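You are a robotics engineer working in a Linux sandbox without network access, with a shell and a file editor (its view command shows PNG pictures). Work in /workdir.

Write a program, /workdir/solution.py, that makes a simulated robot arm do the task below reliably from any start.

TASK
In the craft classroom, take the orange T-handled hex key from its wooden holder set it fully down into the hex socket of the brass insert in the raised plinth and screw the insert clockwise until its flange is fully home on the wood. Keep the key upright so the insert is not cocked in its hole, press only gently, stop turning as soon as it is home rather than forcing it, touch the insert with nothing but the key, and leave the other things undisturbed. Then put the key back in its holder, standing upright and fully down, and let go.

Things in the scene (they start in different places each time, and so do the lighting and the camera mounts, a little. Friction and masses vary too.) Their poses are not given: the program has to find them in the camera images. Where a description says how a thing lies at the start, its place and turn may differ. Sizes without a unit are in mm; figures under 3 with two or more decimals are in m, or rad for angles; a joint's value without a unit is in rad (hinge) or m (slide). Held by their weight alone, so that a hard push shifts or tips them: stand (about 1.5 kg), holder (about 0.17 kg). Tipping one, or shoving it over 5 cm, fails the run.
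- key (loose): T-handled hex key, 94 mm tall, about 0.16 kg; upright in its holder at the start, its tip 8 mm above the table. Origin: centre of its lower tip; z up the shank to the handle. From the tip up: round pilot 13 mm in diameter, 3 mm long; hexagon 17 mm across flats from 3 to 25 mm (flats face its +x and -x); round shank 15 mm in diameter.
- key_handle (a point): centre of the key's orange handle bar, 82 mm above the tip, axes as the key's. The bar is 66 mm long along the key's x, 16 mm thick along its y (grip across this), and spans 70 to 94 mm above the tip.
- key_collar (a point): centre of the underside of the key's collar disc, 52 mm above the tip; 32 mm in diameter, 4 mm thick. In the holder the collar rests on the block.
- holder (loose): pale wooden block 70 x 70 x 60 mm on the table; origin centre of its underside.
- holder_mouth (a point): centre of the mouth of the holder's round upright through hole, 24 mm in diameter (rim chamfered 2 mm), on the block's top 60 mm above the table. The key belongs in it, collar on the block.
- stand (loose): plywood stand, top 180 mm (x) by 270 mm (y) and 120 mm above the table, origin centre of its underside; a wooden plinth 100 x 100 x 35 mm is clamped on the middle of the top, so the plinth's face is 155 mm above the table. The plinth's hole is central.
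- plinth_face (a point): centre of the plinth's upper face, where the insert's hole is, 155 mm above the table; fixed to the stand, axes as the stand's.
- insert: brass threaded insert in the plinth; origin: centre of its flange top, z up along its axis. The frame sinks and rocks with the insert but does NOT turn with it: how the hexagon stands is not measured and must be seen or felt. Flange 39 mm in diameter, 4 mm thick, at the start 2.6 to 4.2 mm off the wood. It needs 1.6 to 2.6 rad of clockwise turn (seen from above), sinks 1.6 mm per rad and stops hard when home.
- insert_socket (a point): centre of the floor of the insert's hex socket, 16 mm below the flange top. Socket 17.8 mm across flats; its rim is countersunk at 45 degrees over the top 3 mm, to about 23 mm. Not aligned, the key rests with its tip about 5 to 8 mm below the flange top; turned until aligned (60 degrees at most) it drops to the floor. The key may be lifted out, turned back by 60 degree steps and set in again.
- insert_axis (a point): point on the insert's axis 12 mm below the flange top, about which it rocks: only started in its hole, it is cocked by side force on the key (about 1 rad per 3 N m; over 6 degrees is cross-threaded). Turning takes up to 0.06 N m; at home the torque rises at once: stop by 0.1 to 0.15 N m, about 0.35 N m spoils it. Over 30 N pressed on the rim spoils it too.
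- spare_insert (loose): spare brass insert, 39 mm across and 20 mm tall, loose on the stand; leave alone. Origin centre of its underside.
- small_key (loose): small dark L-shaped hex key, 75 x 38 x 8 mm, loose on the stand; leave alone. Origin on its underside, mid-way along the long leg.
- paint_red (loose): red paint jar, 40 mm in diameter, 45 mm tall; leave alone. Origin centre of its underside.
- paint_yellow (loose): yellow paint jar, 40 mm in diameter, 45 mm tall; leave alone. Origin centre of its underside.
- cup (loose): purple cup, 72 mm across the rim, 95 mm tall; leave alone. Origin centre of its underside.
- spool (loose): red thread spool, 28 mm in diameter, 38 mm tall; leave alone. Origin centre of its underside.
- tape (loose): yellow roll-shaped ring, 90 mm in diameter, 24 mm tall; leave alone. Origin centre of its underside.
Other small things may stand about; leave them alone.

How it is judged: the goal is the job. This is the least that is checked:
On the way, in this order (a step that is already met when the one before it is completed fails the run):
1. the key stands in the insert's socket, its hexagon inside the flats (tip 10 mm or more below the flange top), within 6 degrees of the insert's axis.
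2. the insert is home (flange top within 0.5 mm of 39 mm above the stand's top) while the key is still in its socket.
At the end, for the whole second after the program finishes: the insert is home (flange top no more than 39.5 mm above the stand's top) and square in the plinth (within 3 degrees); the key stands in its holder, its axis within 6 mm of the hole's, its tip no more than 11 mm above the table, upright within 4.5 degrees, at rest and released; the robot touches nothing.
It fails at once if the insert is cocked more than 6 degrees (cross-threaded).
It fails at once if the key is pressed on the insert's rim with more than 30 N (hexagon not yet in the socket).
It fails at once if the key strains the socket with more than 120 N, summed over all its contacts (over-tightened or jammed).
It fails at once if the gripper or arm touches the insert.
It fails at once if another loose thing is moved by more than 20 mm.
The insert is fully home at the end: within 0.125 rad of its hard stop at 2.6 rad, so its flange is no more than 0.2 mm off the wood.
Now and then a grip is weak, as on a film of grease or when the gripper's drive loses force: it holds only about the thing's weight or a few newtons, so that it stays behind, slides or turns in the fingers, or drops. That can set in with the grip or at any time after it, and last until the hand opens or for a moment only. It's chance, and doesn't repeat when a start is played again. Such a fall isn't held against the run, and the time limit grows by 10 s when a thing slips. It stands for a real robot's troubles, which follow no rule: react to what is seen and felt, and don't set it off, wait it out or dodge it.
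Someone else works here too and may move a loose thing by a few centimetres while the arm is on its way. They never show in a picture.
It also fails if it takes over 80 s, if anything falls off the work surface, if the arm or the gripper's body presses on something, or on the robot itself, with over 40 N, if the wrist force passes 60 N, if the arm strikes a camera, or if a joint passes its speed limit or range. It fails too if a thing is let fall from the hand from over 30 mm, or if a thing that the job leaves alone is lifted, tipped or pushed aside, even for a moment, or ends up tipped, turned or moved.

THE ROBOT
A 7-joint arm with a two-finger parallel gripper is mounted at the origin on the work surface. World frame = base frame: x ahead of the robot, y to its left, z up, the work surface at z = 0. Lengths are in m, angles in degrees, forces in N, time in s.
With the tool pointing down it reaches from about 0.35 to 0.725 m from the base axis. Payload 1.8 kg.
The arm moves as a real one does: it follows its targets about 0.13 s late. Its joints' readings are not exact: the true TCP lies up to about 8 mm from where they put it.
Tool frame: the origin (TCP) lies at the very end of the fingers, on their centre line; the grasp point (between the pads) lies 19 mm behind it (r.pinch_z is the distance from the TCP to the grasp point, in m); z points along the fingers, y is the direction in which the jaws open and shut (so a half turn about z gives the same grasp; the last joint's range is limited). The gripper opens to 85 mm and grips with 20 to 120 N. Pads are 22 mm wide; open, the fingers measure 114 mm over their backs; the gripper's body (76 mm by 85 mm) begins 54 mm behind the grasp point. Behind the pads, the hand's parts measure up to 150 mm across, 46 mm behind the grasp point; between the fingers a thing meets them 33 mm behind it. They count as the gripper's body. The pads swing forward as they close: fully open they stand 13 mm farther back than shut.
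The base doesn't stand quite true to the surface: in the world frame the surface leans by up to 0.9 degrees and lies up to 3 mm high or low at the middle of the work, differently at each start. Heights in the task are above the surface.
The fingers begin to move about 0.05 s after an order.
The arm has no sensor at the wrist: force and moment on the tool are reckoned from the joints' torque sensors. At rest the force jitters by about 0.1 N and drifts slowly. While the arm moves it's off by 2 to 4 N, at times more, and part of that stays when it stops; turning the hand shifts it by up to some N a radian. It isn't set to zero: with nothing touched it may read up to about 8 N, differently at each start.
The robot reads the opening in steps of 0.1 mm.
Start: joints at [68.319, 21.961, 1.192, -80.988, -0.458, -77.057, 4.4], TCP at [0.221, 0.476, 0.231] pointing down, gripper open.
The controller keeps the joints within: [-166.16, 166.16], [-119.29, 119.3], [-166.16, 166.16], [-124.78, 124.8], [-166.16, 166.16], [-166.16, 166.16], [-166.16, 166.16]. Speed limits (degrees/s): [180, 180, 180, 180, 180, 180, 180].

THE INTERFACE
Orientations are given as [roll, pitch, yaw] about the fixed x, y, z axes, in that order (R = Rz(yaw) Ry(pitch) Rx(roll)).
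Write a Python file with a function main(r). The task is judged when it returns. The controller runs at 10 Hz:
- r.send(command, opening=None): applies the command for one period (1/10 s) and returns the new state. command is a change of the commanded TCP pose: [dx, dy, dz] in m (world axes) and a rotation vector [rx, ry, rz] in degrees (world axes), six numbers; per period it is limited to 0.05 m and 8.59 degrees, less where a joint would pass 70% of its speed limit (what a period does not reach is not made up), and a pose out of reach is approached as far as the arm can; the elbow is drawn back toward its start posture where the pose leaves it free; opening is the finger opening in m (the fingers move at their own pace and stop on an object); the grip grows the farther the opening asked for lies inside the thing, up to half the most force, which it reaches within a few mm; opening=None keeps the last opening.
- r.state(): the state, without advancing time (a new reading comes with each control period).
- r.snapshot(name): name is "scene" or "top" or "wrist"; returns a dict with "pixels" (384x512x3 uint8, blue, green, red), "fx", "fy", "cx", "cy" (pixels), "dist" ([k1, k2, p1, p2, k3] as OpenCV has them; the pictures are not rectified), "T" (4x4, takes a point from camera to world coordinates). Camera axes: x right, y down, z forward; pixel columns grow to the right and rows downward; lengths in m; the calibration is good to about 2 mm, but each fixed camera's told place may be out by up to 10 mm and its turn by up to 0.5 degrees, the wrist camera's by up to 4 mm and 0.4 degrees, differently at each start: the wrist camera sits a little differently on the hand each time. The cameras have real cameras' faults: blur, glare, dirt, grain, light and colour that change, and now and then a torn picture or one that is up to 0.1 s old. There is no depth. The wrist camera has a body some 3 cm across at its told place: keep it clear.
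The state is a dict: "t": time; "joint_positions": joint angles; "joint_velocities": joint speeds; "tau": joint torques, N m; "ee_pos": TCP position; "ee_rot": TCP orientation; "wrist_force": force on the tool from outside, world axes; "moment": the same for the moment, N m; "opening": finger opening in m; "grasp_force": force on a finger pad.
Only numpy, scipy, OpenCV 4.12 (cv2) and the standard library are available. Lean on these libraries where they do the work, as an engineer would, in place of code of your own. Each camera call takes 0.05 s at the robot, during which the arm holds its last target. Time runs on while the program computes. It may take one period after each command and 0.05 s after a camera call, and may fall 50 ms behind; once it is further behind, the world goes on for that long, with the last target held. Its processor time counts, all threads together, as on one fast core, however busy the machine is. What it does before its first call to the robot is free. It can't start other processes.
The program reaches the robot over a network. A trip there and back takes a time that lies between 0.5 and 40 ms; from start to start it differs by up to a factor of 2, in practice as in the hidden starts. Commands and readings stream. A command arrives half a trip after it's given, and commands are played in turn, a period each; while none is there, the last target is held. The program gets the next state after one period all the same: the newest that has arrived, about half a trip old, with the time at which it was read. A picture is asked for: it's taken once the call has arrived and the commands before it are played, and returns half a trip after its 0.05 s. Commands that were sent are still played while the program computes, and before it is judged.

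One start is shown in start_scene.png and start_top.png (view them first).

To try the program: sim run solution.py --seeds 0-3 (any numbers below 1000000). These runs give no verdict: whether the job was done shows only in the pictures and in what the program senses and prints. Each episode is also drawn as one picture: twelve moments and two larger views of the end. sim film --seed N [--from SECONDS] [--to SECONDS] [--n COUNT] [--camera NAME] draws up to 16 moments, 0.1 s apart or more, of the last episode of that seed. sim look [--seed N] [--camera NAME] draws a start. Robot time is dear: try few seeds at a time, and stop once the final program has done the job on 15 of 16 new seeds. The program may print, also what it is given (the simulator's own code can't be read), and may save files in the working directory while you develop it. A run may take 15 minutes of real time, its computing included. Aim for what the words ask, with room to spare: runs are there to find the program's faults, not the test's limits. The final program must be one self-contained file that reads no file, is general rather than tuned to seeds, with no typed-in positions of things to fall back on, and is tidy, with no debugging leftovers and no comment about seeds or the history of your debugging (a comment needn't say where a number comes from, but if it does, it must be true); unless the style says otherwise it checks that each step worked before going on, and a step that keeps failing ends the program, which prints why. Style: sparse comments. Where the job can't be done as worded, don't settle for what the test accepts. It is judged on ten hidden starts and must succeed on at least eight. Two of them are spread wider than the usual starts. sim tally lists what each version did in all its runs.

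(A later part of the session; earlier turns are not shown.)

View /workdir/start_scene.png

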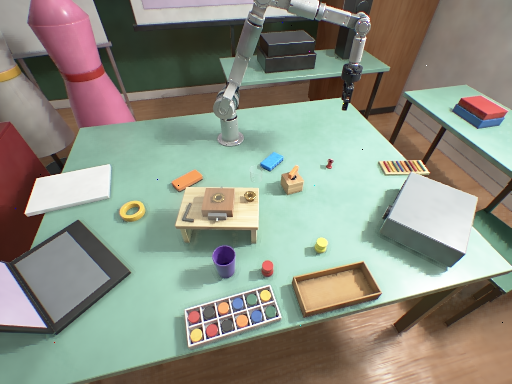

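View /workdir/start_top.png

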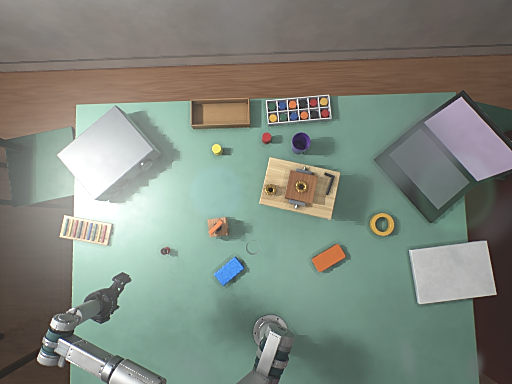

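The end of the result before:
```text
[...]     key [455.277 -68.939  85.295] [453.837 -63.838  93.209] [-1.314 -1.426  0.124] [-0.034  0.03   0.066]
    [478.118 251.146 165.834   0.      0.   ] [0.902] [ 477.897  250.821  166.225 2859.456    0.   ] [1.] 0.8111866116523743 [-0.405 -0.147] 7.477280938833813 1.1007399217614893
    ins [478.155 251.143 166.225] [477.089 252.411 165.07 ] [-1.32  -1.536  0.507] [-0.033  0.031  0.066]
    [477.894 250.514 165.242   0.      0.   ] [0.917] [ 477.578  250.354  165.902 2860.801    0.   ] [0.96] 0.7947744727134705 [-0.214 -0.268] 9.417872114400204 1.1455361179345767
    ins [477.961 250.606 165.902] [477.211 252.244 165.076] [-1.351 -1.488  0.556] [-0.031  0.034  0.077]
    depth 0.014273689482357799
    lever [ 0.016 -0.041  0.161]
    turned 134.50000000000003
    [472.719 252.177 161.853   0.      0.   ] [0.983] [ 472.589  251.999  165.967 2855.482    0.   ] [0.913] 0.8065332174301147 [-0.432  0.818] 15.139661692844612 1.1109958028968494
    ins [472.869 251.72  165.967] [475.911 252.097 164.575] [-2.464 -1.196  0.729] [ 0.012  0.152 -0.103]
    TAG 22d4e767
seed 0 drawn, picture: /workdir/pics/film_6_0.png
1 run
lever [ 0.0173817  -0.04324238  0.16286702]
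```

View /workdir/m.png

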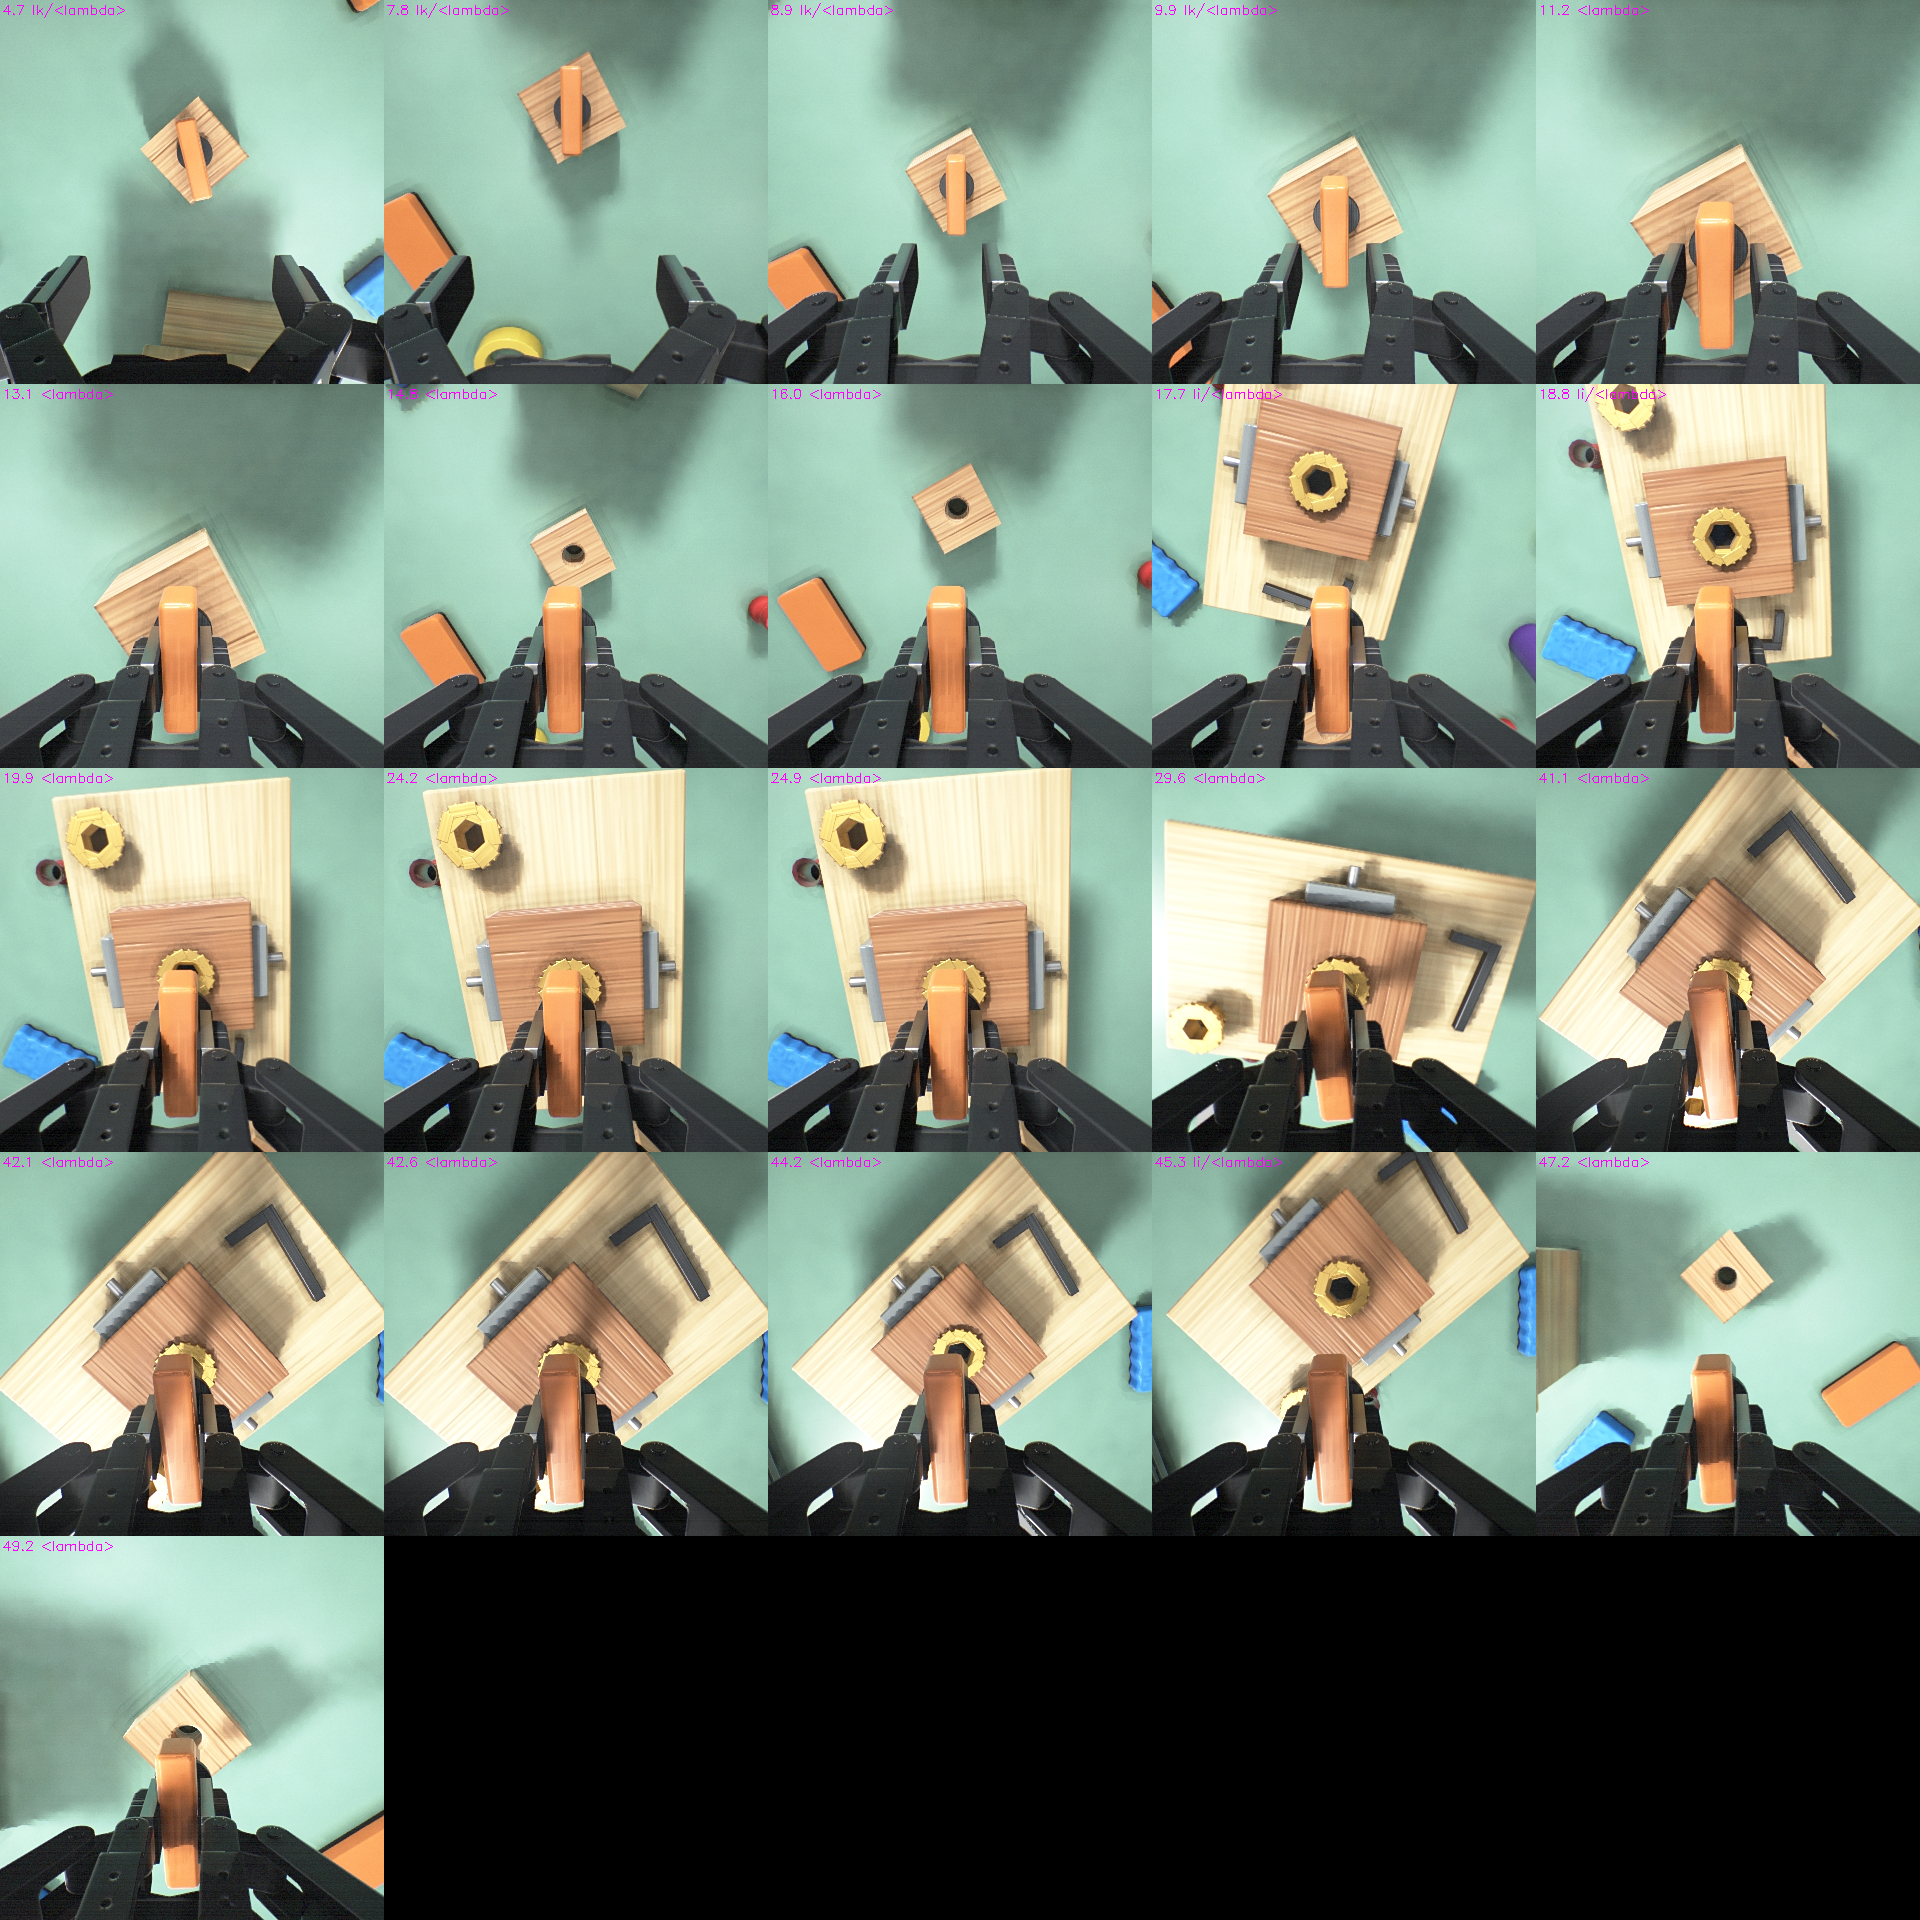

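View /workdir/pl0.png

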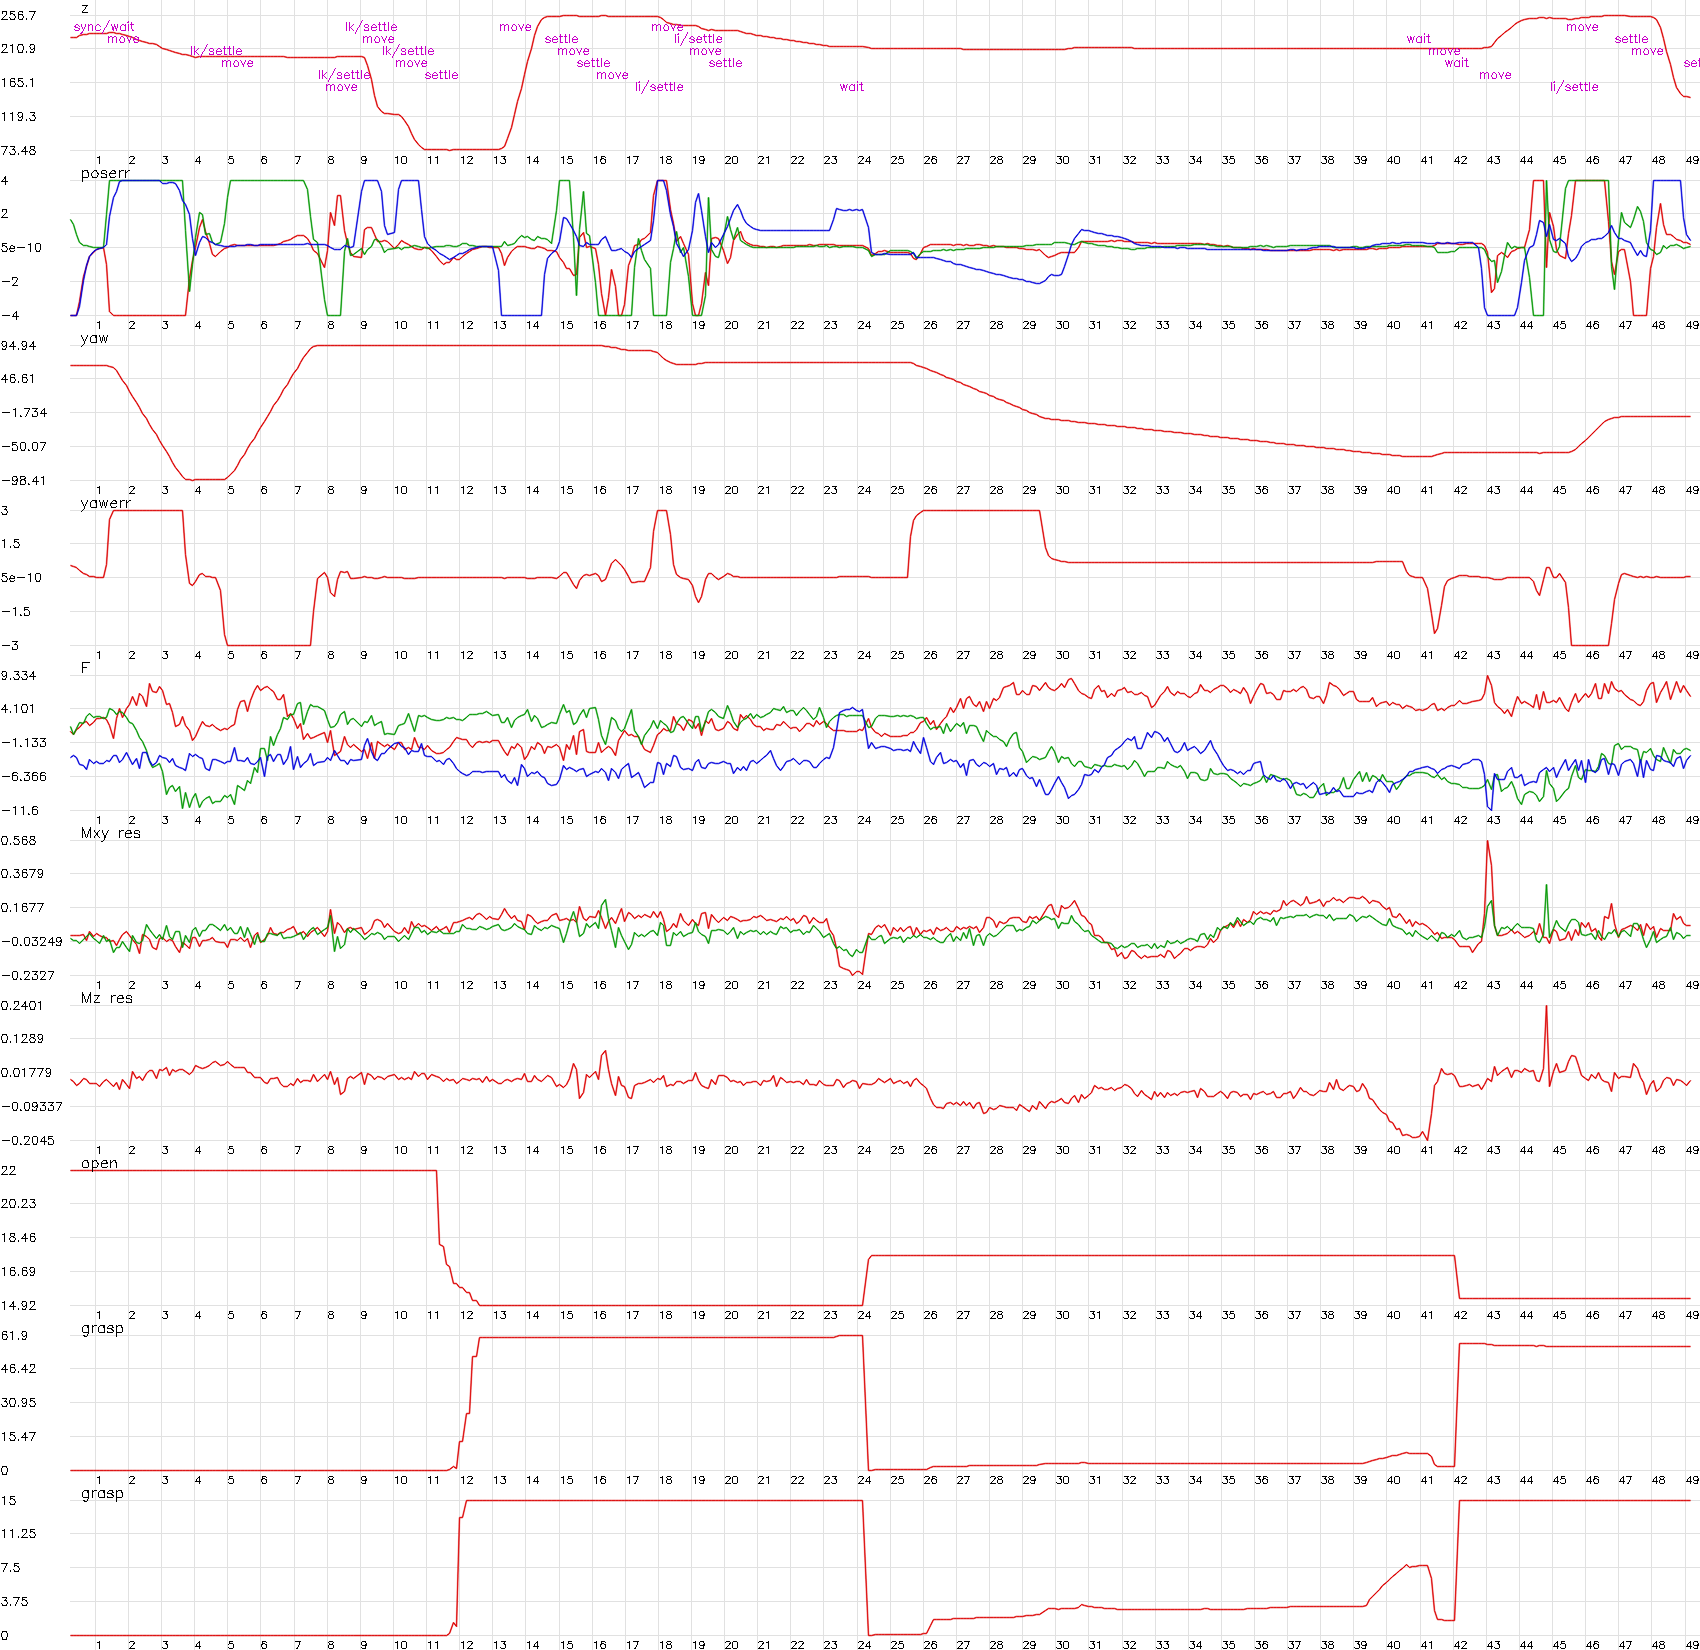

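```bash
cd /workdir; ls; cat > tab.py <<'E'
import pickle,sys
import numpy as np
from scipy.optimize import least_squares
from scipy.spatial.transform import Rotation
np.set_printoptions(precision=2,suppress=True,linewidth=200,sign=' ',floatmode='fixed')
d=pickle.load(open('d/run_%s.pk'%sys.argv[1],'rb'));L=d['log']
g=lambda k:np.array([l[k] for l in L])
R=Rotation.from_euler('xyz',g('ee_rot'),degrees=True);F=R.inv().apply(g('wrist_force'));M=R.inv().apply(g('moment'))
dF,dM=np.diff(F[:100],axis=0),np.diff(M[:100],axis=0)
lever=least_squares(lambda l:(np.cross(l,dF)-dM).ravel(),np.zeros(3),loss='soft_l1',f_scale=.02).x
res=M-np.cross(lever,F);res-=np.median(res[:100],0);print(lever*1e3)
C=np.cumsum(g('cmd'),0);e=g('ee_pos')-C[:,:3];e-=e[10]
for i in range(0,len(L),int(sys.argv[4]) if len(sys.argv)>4 else 1):
    l=L[i]
    if float(sys.argv[2])<=l['t']<=float(sys.argv[3]):print('%.1f z%.1f yaw%.1f'%(l['t'],l['ee_pos'][2]*1e3,l['ee_rot'][2]),'e',e[i]*1e3,'F',l['wrist_force'],'res',res[i]*10,'o%.1f g%.2f'%(l['opening']*1e3,l['grasp_force']),l['lab'][-30:])
E
python3 tab.py 22d4e767 11.2 12.8;python3 tab.py 22d4e767 22.8 39 4; python3 tab.py 22d4e767 39 43.6
```

View /workdir/pics/film_6_0.png

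```text
arm.py
coarse.py
d
dev.py
exp.py
m.png
mont.py
p0.py
p1.py
p1_.py
pics
pl0.png
pl1.png
plot.py
show.py
start_scene.png
start_top.png
t1.py
t2.py
t3.py
t4.py
tops
vis.py
wrapper.py
[ 17.38 -43.24 162.87]
11.3 z74.0 yaw94.7 e [-0.55  0.04 -0.20] F [-2.76  2.24 -4.10] res [ 0.52  0.17  0.03] o27.2 g0.00 step
11.4 z73.9 yaw94.7 e [-0.76  0.06 -0.35] F [-2.82  2.35 -3.99] res [ 0.29  0.33  0.00] o18.1 g0.00 step
11.5 z73.7 yaw94.7 e [-1.01  0.07 -0.49] F [-2.62  2.45 -4.55] res [ 0.44  0.11 -0.12] o18.0 g0.00 step
11.6 z73.6 yaw94.7 e [-0.90  0.13 -0.61] F [-2.17  2.79 -3.75] res [ 0.56  0.14 -0.02] o17.1 g0.00 step
11.7 z73.5 yaw94.7 e [-0.92  0.11 -0.73] F [-1.98  2.59 -3.60] res [ 0.21  0.12 -0.10] o16.9 g0.14 step
11.8 z73.6 yaw94.7 e [-0.61  0.07 -0.59] F [-1.00  2.76 -4.32] res [ 0.76  0.14 -0.06] o16.0 g1.41 step
11.9 z73.7 yaw94.7 e [-0.69  0.08 -0.50] F [-0.43  2.50 -5.13] res [ 0.80  0.27 -0.19] o16.0 g0.90 step
12.0 z73.9 yaw94.7 e [-0.69  0.12 -0.36] F [-0.54  2.43 -5.61] res [ 0.83  0.25 -0.12] o15.8 g13.01 step
12.1 z73.9 yaw94.7 e [-0.55  0.26 -0.35] F [-0.67  2.35 -5.97] res [ 0.89  0.69 -0.02] o15.8 g13.02 step
12.2 z74.0 yaw94.7 e [-0.38  0.23 -0.23] F [-0.64  2.70 -6.19] res [ 1.05  0.43 -0.04] o15.6 g26.06 step
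12.3 z74.1 yaw94.7 e [-0.22  0.13 -0.12] F [-1.50  3.18 -6.14] res [ 1.07  0.42 -0.09] o15.6 g26.10 step
12.4 z74.2 yaw94.7 e [-0.11  0.11 -0.04] F [-1.87  3.19 -5.65] res [ 0.99  0.39 -0.03] o15.1 g52.05 step
12.5 z74.2 yaw94.7 e [-0.04  0.05  0.02] F [-1.08  3.19 -5.59] res [ 1.27  0.37 -0.05] o15.1 g52.15 step
12.6 z74.2 yaw94.7 e [-0.01  0.05  0.03] F [-0.99  3.33 -5.66] res [ 1.34  0.53 -0.01] o14.9 g60.52 step
12.7 z74.3 yaw94.7 e [ 0.04  0.05  0.04] F [-1.10  3.43 -5.78] res [ 1.18  0.48 -0.15] o14.9 g60.52 step
12.8 z74.3 yaw94.7 e [ 0.04  0.03  0.05] F [-0.97  3.66 -5.68] res [ 0.94  0.40  0.04] o14.9 g60.52 step
[ 17.38 -43.24 162.87]
23.1 z214.7 yaw69.4 e [ 0.16  0.11  1.00] F [ 1.84  1.14 -3.47] res [ 1.01  0.04 -0.24] o14.9 g60.71 step
23.5 z213.9 yaw69.4 e [ 0.14  0.03  2.23] F [ 0.66  3.18  3.57] res [-1.82 -0.62 -0.09] o14.9 g61.82 wait/step
23.9 z213.9 yaw69.5 e [ 0.13  0.05  2.22] F [ 0.64  2.99  4.33] res [-2.33 -1.25 -0.09] o14.9 g61.89 wait/step
24.3 z212.8 yaw69.4 e [-0.07 -0.17  1.20] F [ 2.62  1.22 -2.14] res [ 0.16  0.00 -0.21] o17.3 g0.00 wait/step
24.7 z211.2 yaw69.4 e [-0.21 -0.40 -0.39] F [-0.23  2.99 -1.81] res [ 0.47  0.01 -0.09] o17.5 g0.02 wait/step
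25.2 z211.2 yaw69.4 e [-0.29 -0.19 -0.40] F [-0.20  3.03 -2.28] res [ 0.27 -0.16 -0.13] o17.5 g0.03 step
25.6 z211.2 yaw69.3 e [-0.36 -0.23 -0.39] F [ 0.49  2.99 -2.51] res [ 0.57 -0.14 -0.28] o17.5 g0.03 step
26.0 z211.1 yaw62.4 e [ 0.00 -0.26 -0.58] F [ 2.08  2.70 -0.35] res [ 0.32 -0.10 -0.24] o17.5 g0.14 step
26.4 z211.0 yaw54.9 e [ 0.17 -0.19 -0.68] F [ 0.86  1.17 -3.47] res [ 0.50 -0.28 -0.96] o17.5 g1.74 step
26.8 z210.8 yaw46.9 e [ 0.18 -0.13 -0.86] F [ 4.29  0.54 -3.78] res [ 0.28  0.11 -0.81] o17.5 g1.75 step
27.2 z210.6 yaw38.9 e [ 0.15 -0.10 -1.08] F [ 4.19  2.04 -4.37] res [ 0.48  0.17 -0.77] o17.5 g1.82 step
27.6 z210.3 yaw30.9 e [ 0.15 -0.08 -1.29] F [ 4.51  1.29 -4.50] res [ 0.55  0.02 -0.86] o17.5 g1.89 step
28.0 z210.1 yaw22.9 e [ 0.08  0.02 -1.49] F [ 4.20  0.19 -4.89] res [ 1.06  0.11 -0.96] o17.5 g1.90 step
28.4 z210.0 yaw14.9 e [ 0.05  0.03 -1.67] F [ 7.44 -0.97 -5.32] res [ 0.75  0.41 -0.95] o17.5 g1.90 step
28.8 z209.8 yaw6.9 e [-0.03  0.07 -1.86] F [ 6.35  0.44 -6.47] res [ 1.10  0.24 -1.08] o17.5 g2.03 step
29.2 z209.6 yaw-1.1 e [-0.11  0.10 -2.03] F [ 6.29 -3.74 -6.67] res [ 1.12  0.54 -1.12] o17.5 g2.22 step
29.7 z209.7 yaw-9.8 e [-0.50  0.16 -1.98] F [ 8.23 -3.52 -9.20] res [ 1.52  1.14 -1.02] o17.5 g2.77 step
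30.1 z210.0 yaw-12.3 e [-0.35  0.27 -1.66] F [ 7.36 -4.22 -6.48] res [ 1.09  0.45 -0.74] o17.5 g2.86 step
30.5 z211.8 yaw-14.4 e [-0.30  0.18  0.15] F [ 8.83 -4.32 -9.35] res [ 1.85  1.23 -0.69] o17.5 g2.95 step
30.9 z212.7 yaw-16.4 e [ 0.37  0.29  1.03] F [ 6.34 -4.85 -6.10] res [ 1.16  0.28 -0.66] o17.5 g3.25 step
31.3 z212.5 yaw-18.4 e [ 0.37  0.15  0.85] F [ 7.67 -4.77 -5.82] res [ 0.04 -0.31 -0.36] o17.5 g3.06 step
31.7 z212.3 yaw-20.4 e [ 0.39  0.05  0.69] F [ 6.52 -4.86 -3.19] res [-0.82 -0.44 -0.31] o17.5 g2.95 step
32.1 z212.2 yaw-22.4 e [ 0.38 -0.04  0.54] F [ 7.32 -4.64 -0.97] res [-1.34 -0.72 -0.22] o17.5 g2.84 step
32.5 z211.8 yaw-24.4 e [ 0.29 -0.08  0.16] F [ 6.27 -4.46 -2.08] res [-1.18 -0.67 -0.60] o17.5 g2.80 step
32.9 z211.7 yaw-26.4 e [ 0.26 -0.03  0.07] F [ 4.32 -5.62 -0.29] res [-1.23 -0.77 -0.72] o17.5 g2.83 step
33.3 z211.7 yaw-28.4 e [ 0.22  0.06  0.03] F [ 6.78 -5.22 -0.91] res [-1.30 -0.72 -0.66] o17.5 g2.85 step
33.7 z211.6 yaw-30.4 e [ 0.23  0.11 -0.03] F [ 6.76 -4.95 -2.67] res [-1.16 -0.26 -0.58] o17.5 g2.87 step
34.1 z211.6 yaw-32.4 e [ 0.22  0.14 -0.05] F [ 5.87 -5.84 -2.12] res [-0.89 -0.14 -0.44] o17.5 g2.88 step
34.5 z211.6 yaw-34.4 e [ 0.21  0.19 -0.07] F [ 6.93 -6.99 -2.33] res [-0.72  0.16 -0.43] o17.5 g2.89 step
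34.9 z211.5 yaw-36.4 e [ 0.13  0.09 -0.11] F [ 7.37 -6.07 -2.92] res [-0.13  0.48 -0.50] o17.5 g2.85 step
35.3 z211.5 yaw-38.4 e [ 0.05  0.03 -0.13] F [ 6.57 -6.72 -5.34] res [ 0.73  0.80 -0.49] o17.5 g2.84 step
35.7 z211.5 yaw-40.4 e [-0.05  0.01 -0.13] F [ 7.46 -7.47 -6.08] res [ 0.97  0.62 -0.56] o17.5 g2.88 step
36.1 z211.5 yaw-42.4 e [-0.09  0.05 -0.14] F [ 6.87 -7.35 -4.16] res [ 1.28  0.98 -0.54] o17.5 g2.93 step
36.5 z211.5 yaw-44.4 e [-0.16  0.05 -0.15] F [ 6.69 -6.05 -6.80] res [ 1.24  0.85 -0.50] o17.5 g3.02 step
36.9 z211.5 yaw-46.4 e [-0.17  0.07 -0.16] F [ 6.95 -6.82 -6.79] res [ 2.08  1.05 -0.53] o17.5 g3.08 step
37.3 z211.5 yaw-48.4 e [-0.17  0.09 -0.17] F [ 6.74 -9.24 -7.35] res [ 1.98  1.22 -0.54] o17.5 g3.14 step
37.7 z211.6 yaw-50.4 e [-0.16  0.12 -0.05] F [ 5.89 -9.68 -7.86] res [ 1.92  1.08 -0.54] o17.5 g3.15 step
38.1 z211.7 yaw-52.4 e [-0.11  0.09  0.05] F [ 4.98 -7.50 -9.00] res [ 1.76  1.20 -0.44] o17.5 g3.14 step
38.5 z211.7 yaw-54.4 e [-0.14 -0.00  0.02] F [ 7.49 -8.52 -8.76] res [ 2.07  1.03 -0.06] o17.5 g3.13 step
38.9 z211.6 yaw-56.4 e [-0.12  0.00 -0.02] F [ 6.70 -8.23 -9.49] res [ 2.28  1.28 -0.26] o17.5 g3.14 step
[ 17.38 -43.24 162.87]
39.1 z211.6 yaw-57.4 e [-0.11  0.04 -0.04] F [ 5.49 -6.27 -8.96] res [ 2.21  0.85 -0.46] o17.5 g3.14 step
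39.2 z211.6 yaw-57.9 e [-0.13  0.01 -0.06] F [ 5.29 -5.65 -9.11] res [ 2.19  1.04 -0.40] o17.5 g3.14 step
39.3 z211.6 yaw-58.4 e [-0.13  0.03 -0.07] F [ 5.29 -7.17 -9.10] res [ 2.30  1.16 -0.18] o17.5 g3.14 step
39.4 z211.6 yaw-58.9 e [-0.09  0.03 -0.03] F [ 5.19 -5.84 -8.80] res [ 2.13  1.07 -0.38] o17.5 g3.25 step
39.5 z211.7 yaw-59.4 e [-0.08  0.03  0.02] F [ 5.16 -7.20 -8.57] res [ 1.92  1.17 -0.66] o17.5 g3.93 step
39.6 z211.7 yaw-59.9 e [-0.09  0.04  0.09] F [ 5.80 -6.19 -8.81] res [ 2.10  1.07 -0.72] o17.5 g4.26 step
39.7 z211.8 yaw-60.4 e [-0.09  0.05  0.17] F [ 4.50 -6.55 -7.30] res [ 2.05  0.92 -0.91] o17.5 g4.69 step
39.8 z211.8 yaw-60.9 e [-0.06  0.06  0.20] F [ 4.90 -7.13 -6.91] res [ 1.98  0.81 -1.05] o17.5 g5.10 step
39.9 z211.8 yaw-61.4 e [-0.08  0.06  0.21] F [ 5.12 -6.14 -7.39] res [ 1.75  0.69 -1.14] o17.5 g5.49 step
40.0 z211.9 yaw-61.9 e [-0.04  0.09  0.23] F [ 5.29 -7.22 -8.15] res [ 1.56  0.63 -1.22] o17.5 g5.86 step
40.1 z211.9 yaw-62.4 e [-0.03  0.12  0.23] F [ 4.56 -7.20 -8.83] res [ 1.71  1.00 -1.43] o17.5 g6.20 step
40.2 z211.9 yaw-62.9 e [-0.00  0.12  0.28] F [ 5.06 -7.25 -7.65] res [ 1.17  0.63 -1.45] o17.5 g6.53 step
40.3 z211.9 yaw-63.4 e [ 0.01  0.13  0.26] F [ 4.77 -8.35 -7.36] res [ 1.07  0.50 -1.70] o17.5 g6.85 step
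40.4 z211.9 yaw-63.9 e [ 0.01  0.14  0.26] F [ 4.80 -7.73 -7.14] res [ 1.32  0.46 -1.65] o17.5 g7.15 step
40.5 z211.9 yaw-64.4 e [ 0.05  0.13  0.31] F [ 4.12 -7.02 -6.80] res [ 1.06  0.39 -1.91] o17.5 g7.44 step
40.6 z211.9 yaw-64.8 e [ 0.05  0.15  0.30] F [ 4.65 -6.25 -6.37] res [ 0.72  0.10 -1.86] o17.5 g7.83 wait/step
40.7 z211.9 yaw-65.0 e [ 0.08  0.18  0.30] F [ 4.39 -6.21 -5.60] res [ 0.94  0.19 -1.88] o17.5 g7.48 wait/step
40.8 z211.9 yaw-65.1 e [ 0.04  0.13  0.29] F [ 4.27 -6.02 -5.60] res [ 0.57 -0.03 -1.97] o17.5 g7.63 wait/step
40.9 z211.9 yaw-65.1 e [ 0.06  0.11  0.28] F [ 3.83 -5.73 -5.30] res [ 0.86  0.29 -1.98] o17.5 g7.67 wait/step
41.0 z211.9 yaw-65.1 e [ 0.08  0.11  0.28] F [ 3.94 -5.77 -5.23] res [ 0.67  0.08 -1.93] o17.5 g7.69 wait/step
41.1 z211.9 yaw-65.1 e [ 0.05  0.10  0.27] F [ 3.84 -5.73 -5.04] res [ 0.72 -0.06 -1.76] o17.5 g7.70 wait/step
41.2 z211.9 yaw-65.1 e [ 0.08  0.08  0.25] F [ 4.06 -5.93 -4.90] res [ 0.58 -0.23 -2.05] o17.5 g7.67 move/step
41.3 z211.9 yaw-64.7 e [ 0.08  0.07  0.25] F [ 4.71 -6.35 -5.22] res [ 0.32  0.04 -1.18] o17.5 g6.24 move/step
41.4 z211.9 yaw-63.6 e [ 0.09 -0.02  0.25] F [ 4.85 -6.53 -5.35] res [ 0.10 -0.14 -0.24] o17.5 g2.75 move/step
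41.5 z211.9 yaw-61.9 e [ 0.24 -0.27  0.27] F [ 3.82 -6.12 -5.86] res [ 0.17 -0.33 -0.11] o17.5 g1.76 move/step
41.6 z211.9 yaw-60.3 e [ 0.24 -0.29  0.27] F [ 4.15 -6.87 -5.37] res [-0.14  0.21  0.30] o17.5 g1.71 move/step
41.7 z211.9 yaw-59.5 e [ 0.24 -0.29  0.25] F [ 3.87 -6.59 -5.11] res [-0.08  0.16  0.13] o17.5 g1.58 wait/step
41.8 z211.9 yaw-59.2 e [ 0.24 -0.28  0.27] F [ 4.30 -7.24 -4.86] res [-0.09 -0.08  0.12] o17.5 g1.57 wait/step
41.9 z211.9 yaw-59.1 e [ 0.23 -0.24  0.24] F [ 4.61 -7.45 -4.69] res [-0.08  0.05  0.13] o17.5 g1.58 wait/step
42.0 z211.9 yaw-59.1 e [ 0.23 -0.23  0.24] F [ 4.55 -7.50 -4.81] res [-0.23 -0.02  0.07] o17.5 g1.63 wait/step
42.2 z211.9 yaw-59.0 e [ 0.21 -0.01  0.30] F [ 5.43 -7.60 -5.20] res [-0.65  0.29 -0.27] o15.3 g57.88 wait/step
42.3 z211.9 yaw-59.0 e [ 0.20  0.02  0.28] F [ 4.99 -8.11 -4.53] res [-0.63 -0.12 -0.29] o15.3 g57.92 wait/step
42.4 z211.9 yaw-59.0 e [ 0.22 -0.00  0.30] F [ 4.96 -8.11 -4.37] res [-0.66 -0.20 -0.24] o15.3 g57.92 wait/step
42.5 z211.9 yaw-59.0 e [ 0.23 -0.02  0.31] F [ 5.11 -8.31 -4.24] res [-0.66 -0.10 -0.20] o15.3 g57.92 wait/step
42.6 z211.9 yaw-59.0 e [ 0.22 -0.00  0.29] F [ 5.17 -8.25 -3.70] res [-1.00 -0.11 -0.28] o15.3 g57.94 wait/step
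42.8 z211.9 yaw-59.1 e [ 0.21 -0.01 -0.01] F [ 5.35 -8.24 -3.77] res [-0.43 -0.00 -0.22] o15.3 g58.01 move/step
42.9 z211.9 yaw-59.1 e [ 0.22 -0.00 -1.22] F [ 5.60 -8.16 -4.09] res [-0.35 -0.11 -0.38] o15.3 g58.01 move/step
43.0 z212.0 yaw-59.1 e [ 0.14 -0.09 -3.58] F [ 6.54 -7.73 -6.09] res [ 1.29  0.56 -0.21] o15.3 g57.96 move/step
43.0 z212.1 yaw-59.1 e [-0.28 -0.54 -6.81] F [  9.33  -6.85 -11.07] res [ 5.68  1.74 -0.00] o15.3 g57.51 move/step
43.1 z213.9 yaw-59.1 e [-2.66 -0.84 -8.68] F [  7.71  -8.49 -11.60] res [ 4.18  2.07 -0.12] o15.3 g57.49 move/step
43.2 z219.8 yaw-59.2 e [-2.41 -0.76 -6.42] F [ 5.14 -6.29 -5.93] res [ 0.58  0.62  0.39] o15.3 g56.95 move/step
43.4 z225.5 yaw-59.2 e [-0.48 -2.06 -4.31] F [ 4.51 -6.17 -6.86] res [ 0.01  0.03  0.09] o15.3 g56.92 move/step
43.5 z229.1 yaw-59.2 e [-0.30 -1.43 -4.39] F [ 3.98 -8.73 -6.84] res [ 0.02  0.50  0.20] o15.3 g56.93 move/step
43.5 z232.6 yaw-59.1 e [-0.41 -0.47 -4.52] F [ 3.34 -8.30 -6.91] res [ 0.07  0.44  0.27] o15.3 g56.94 move/step
```

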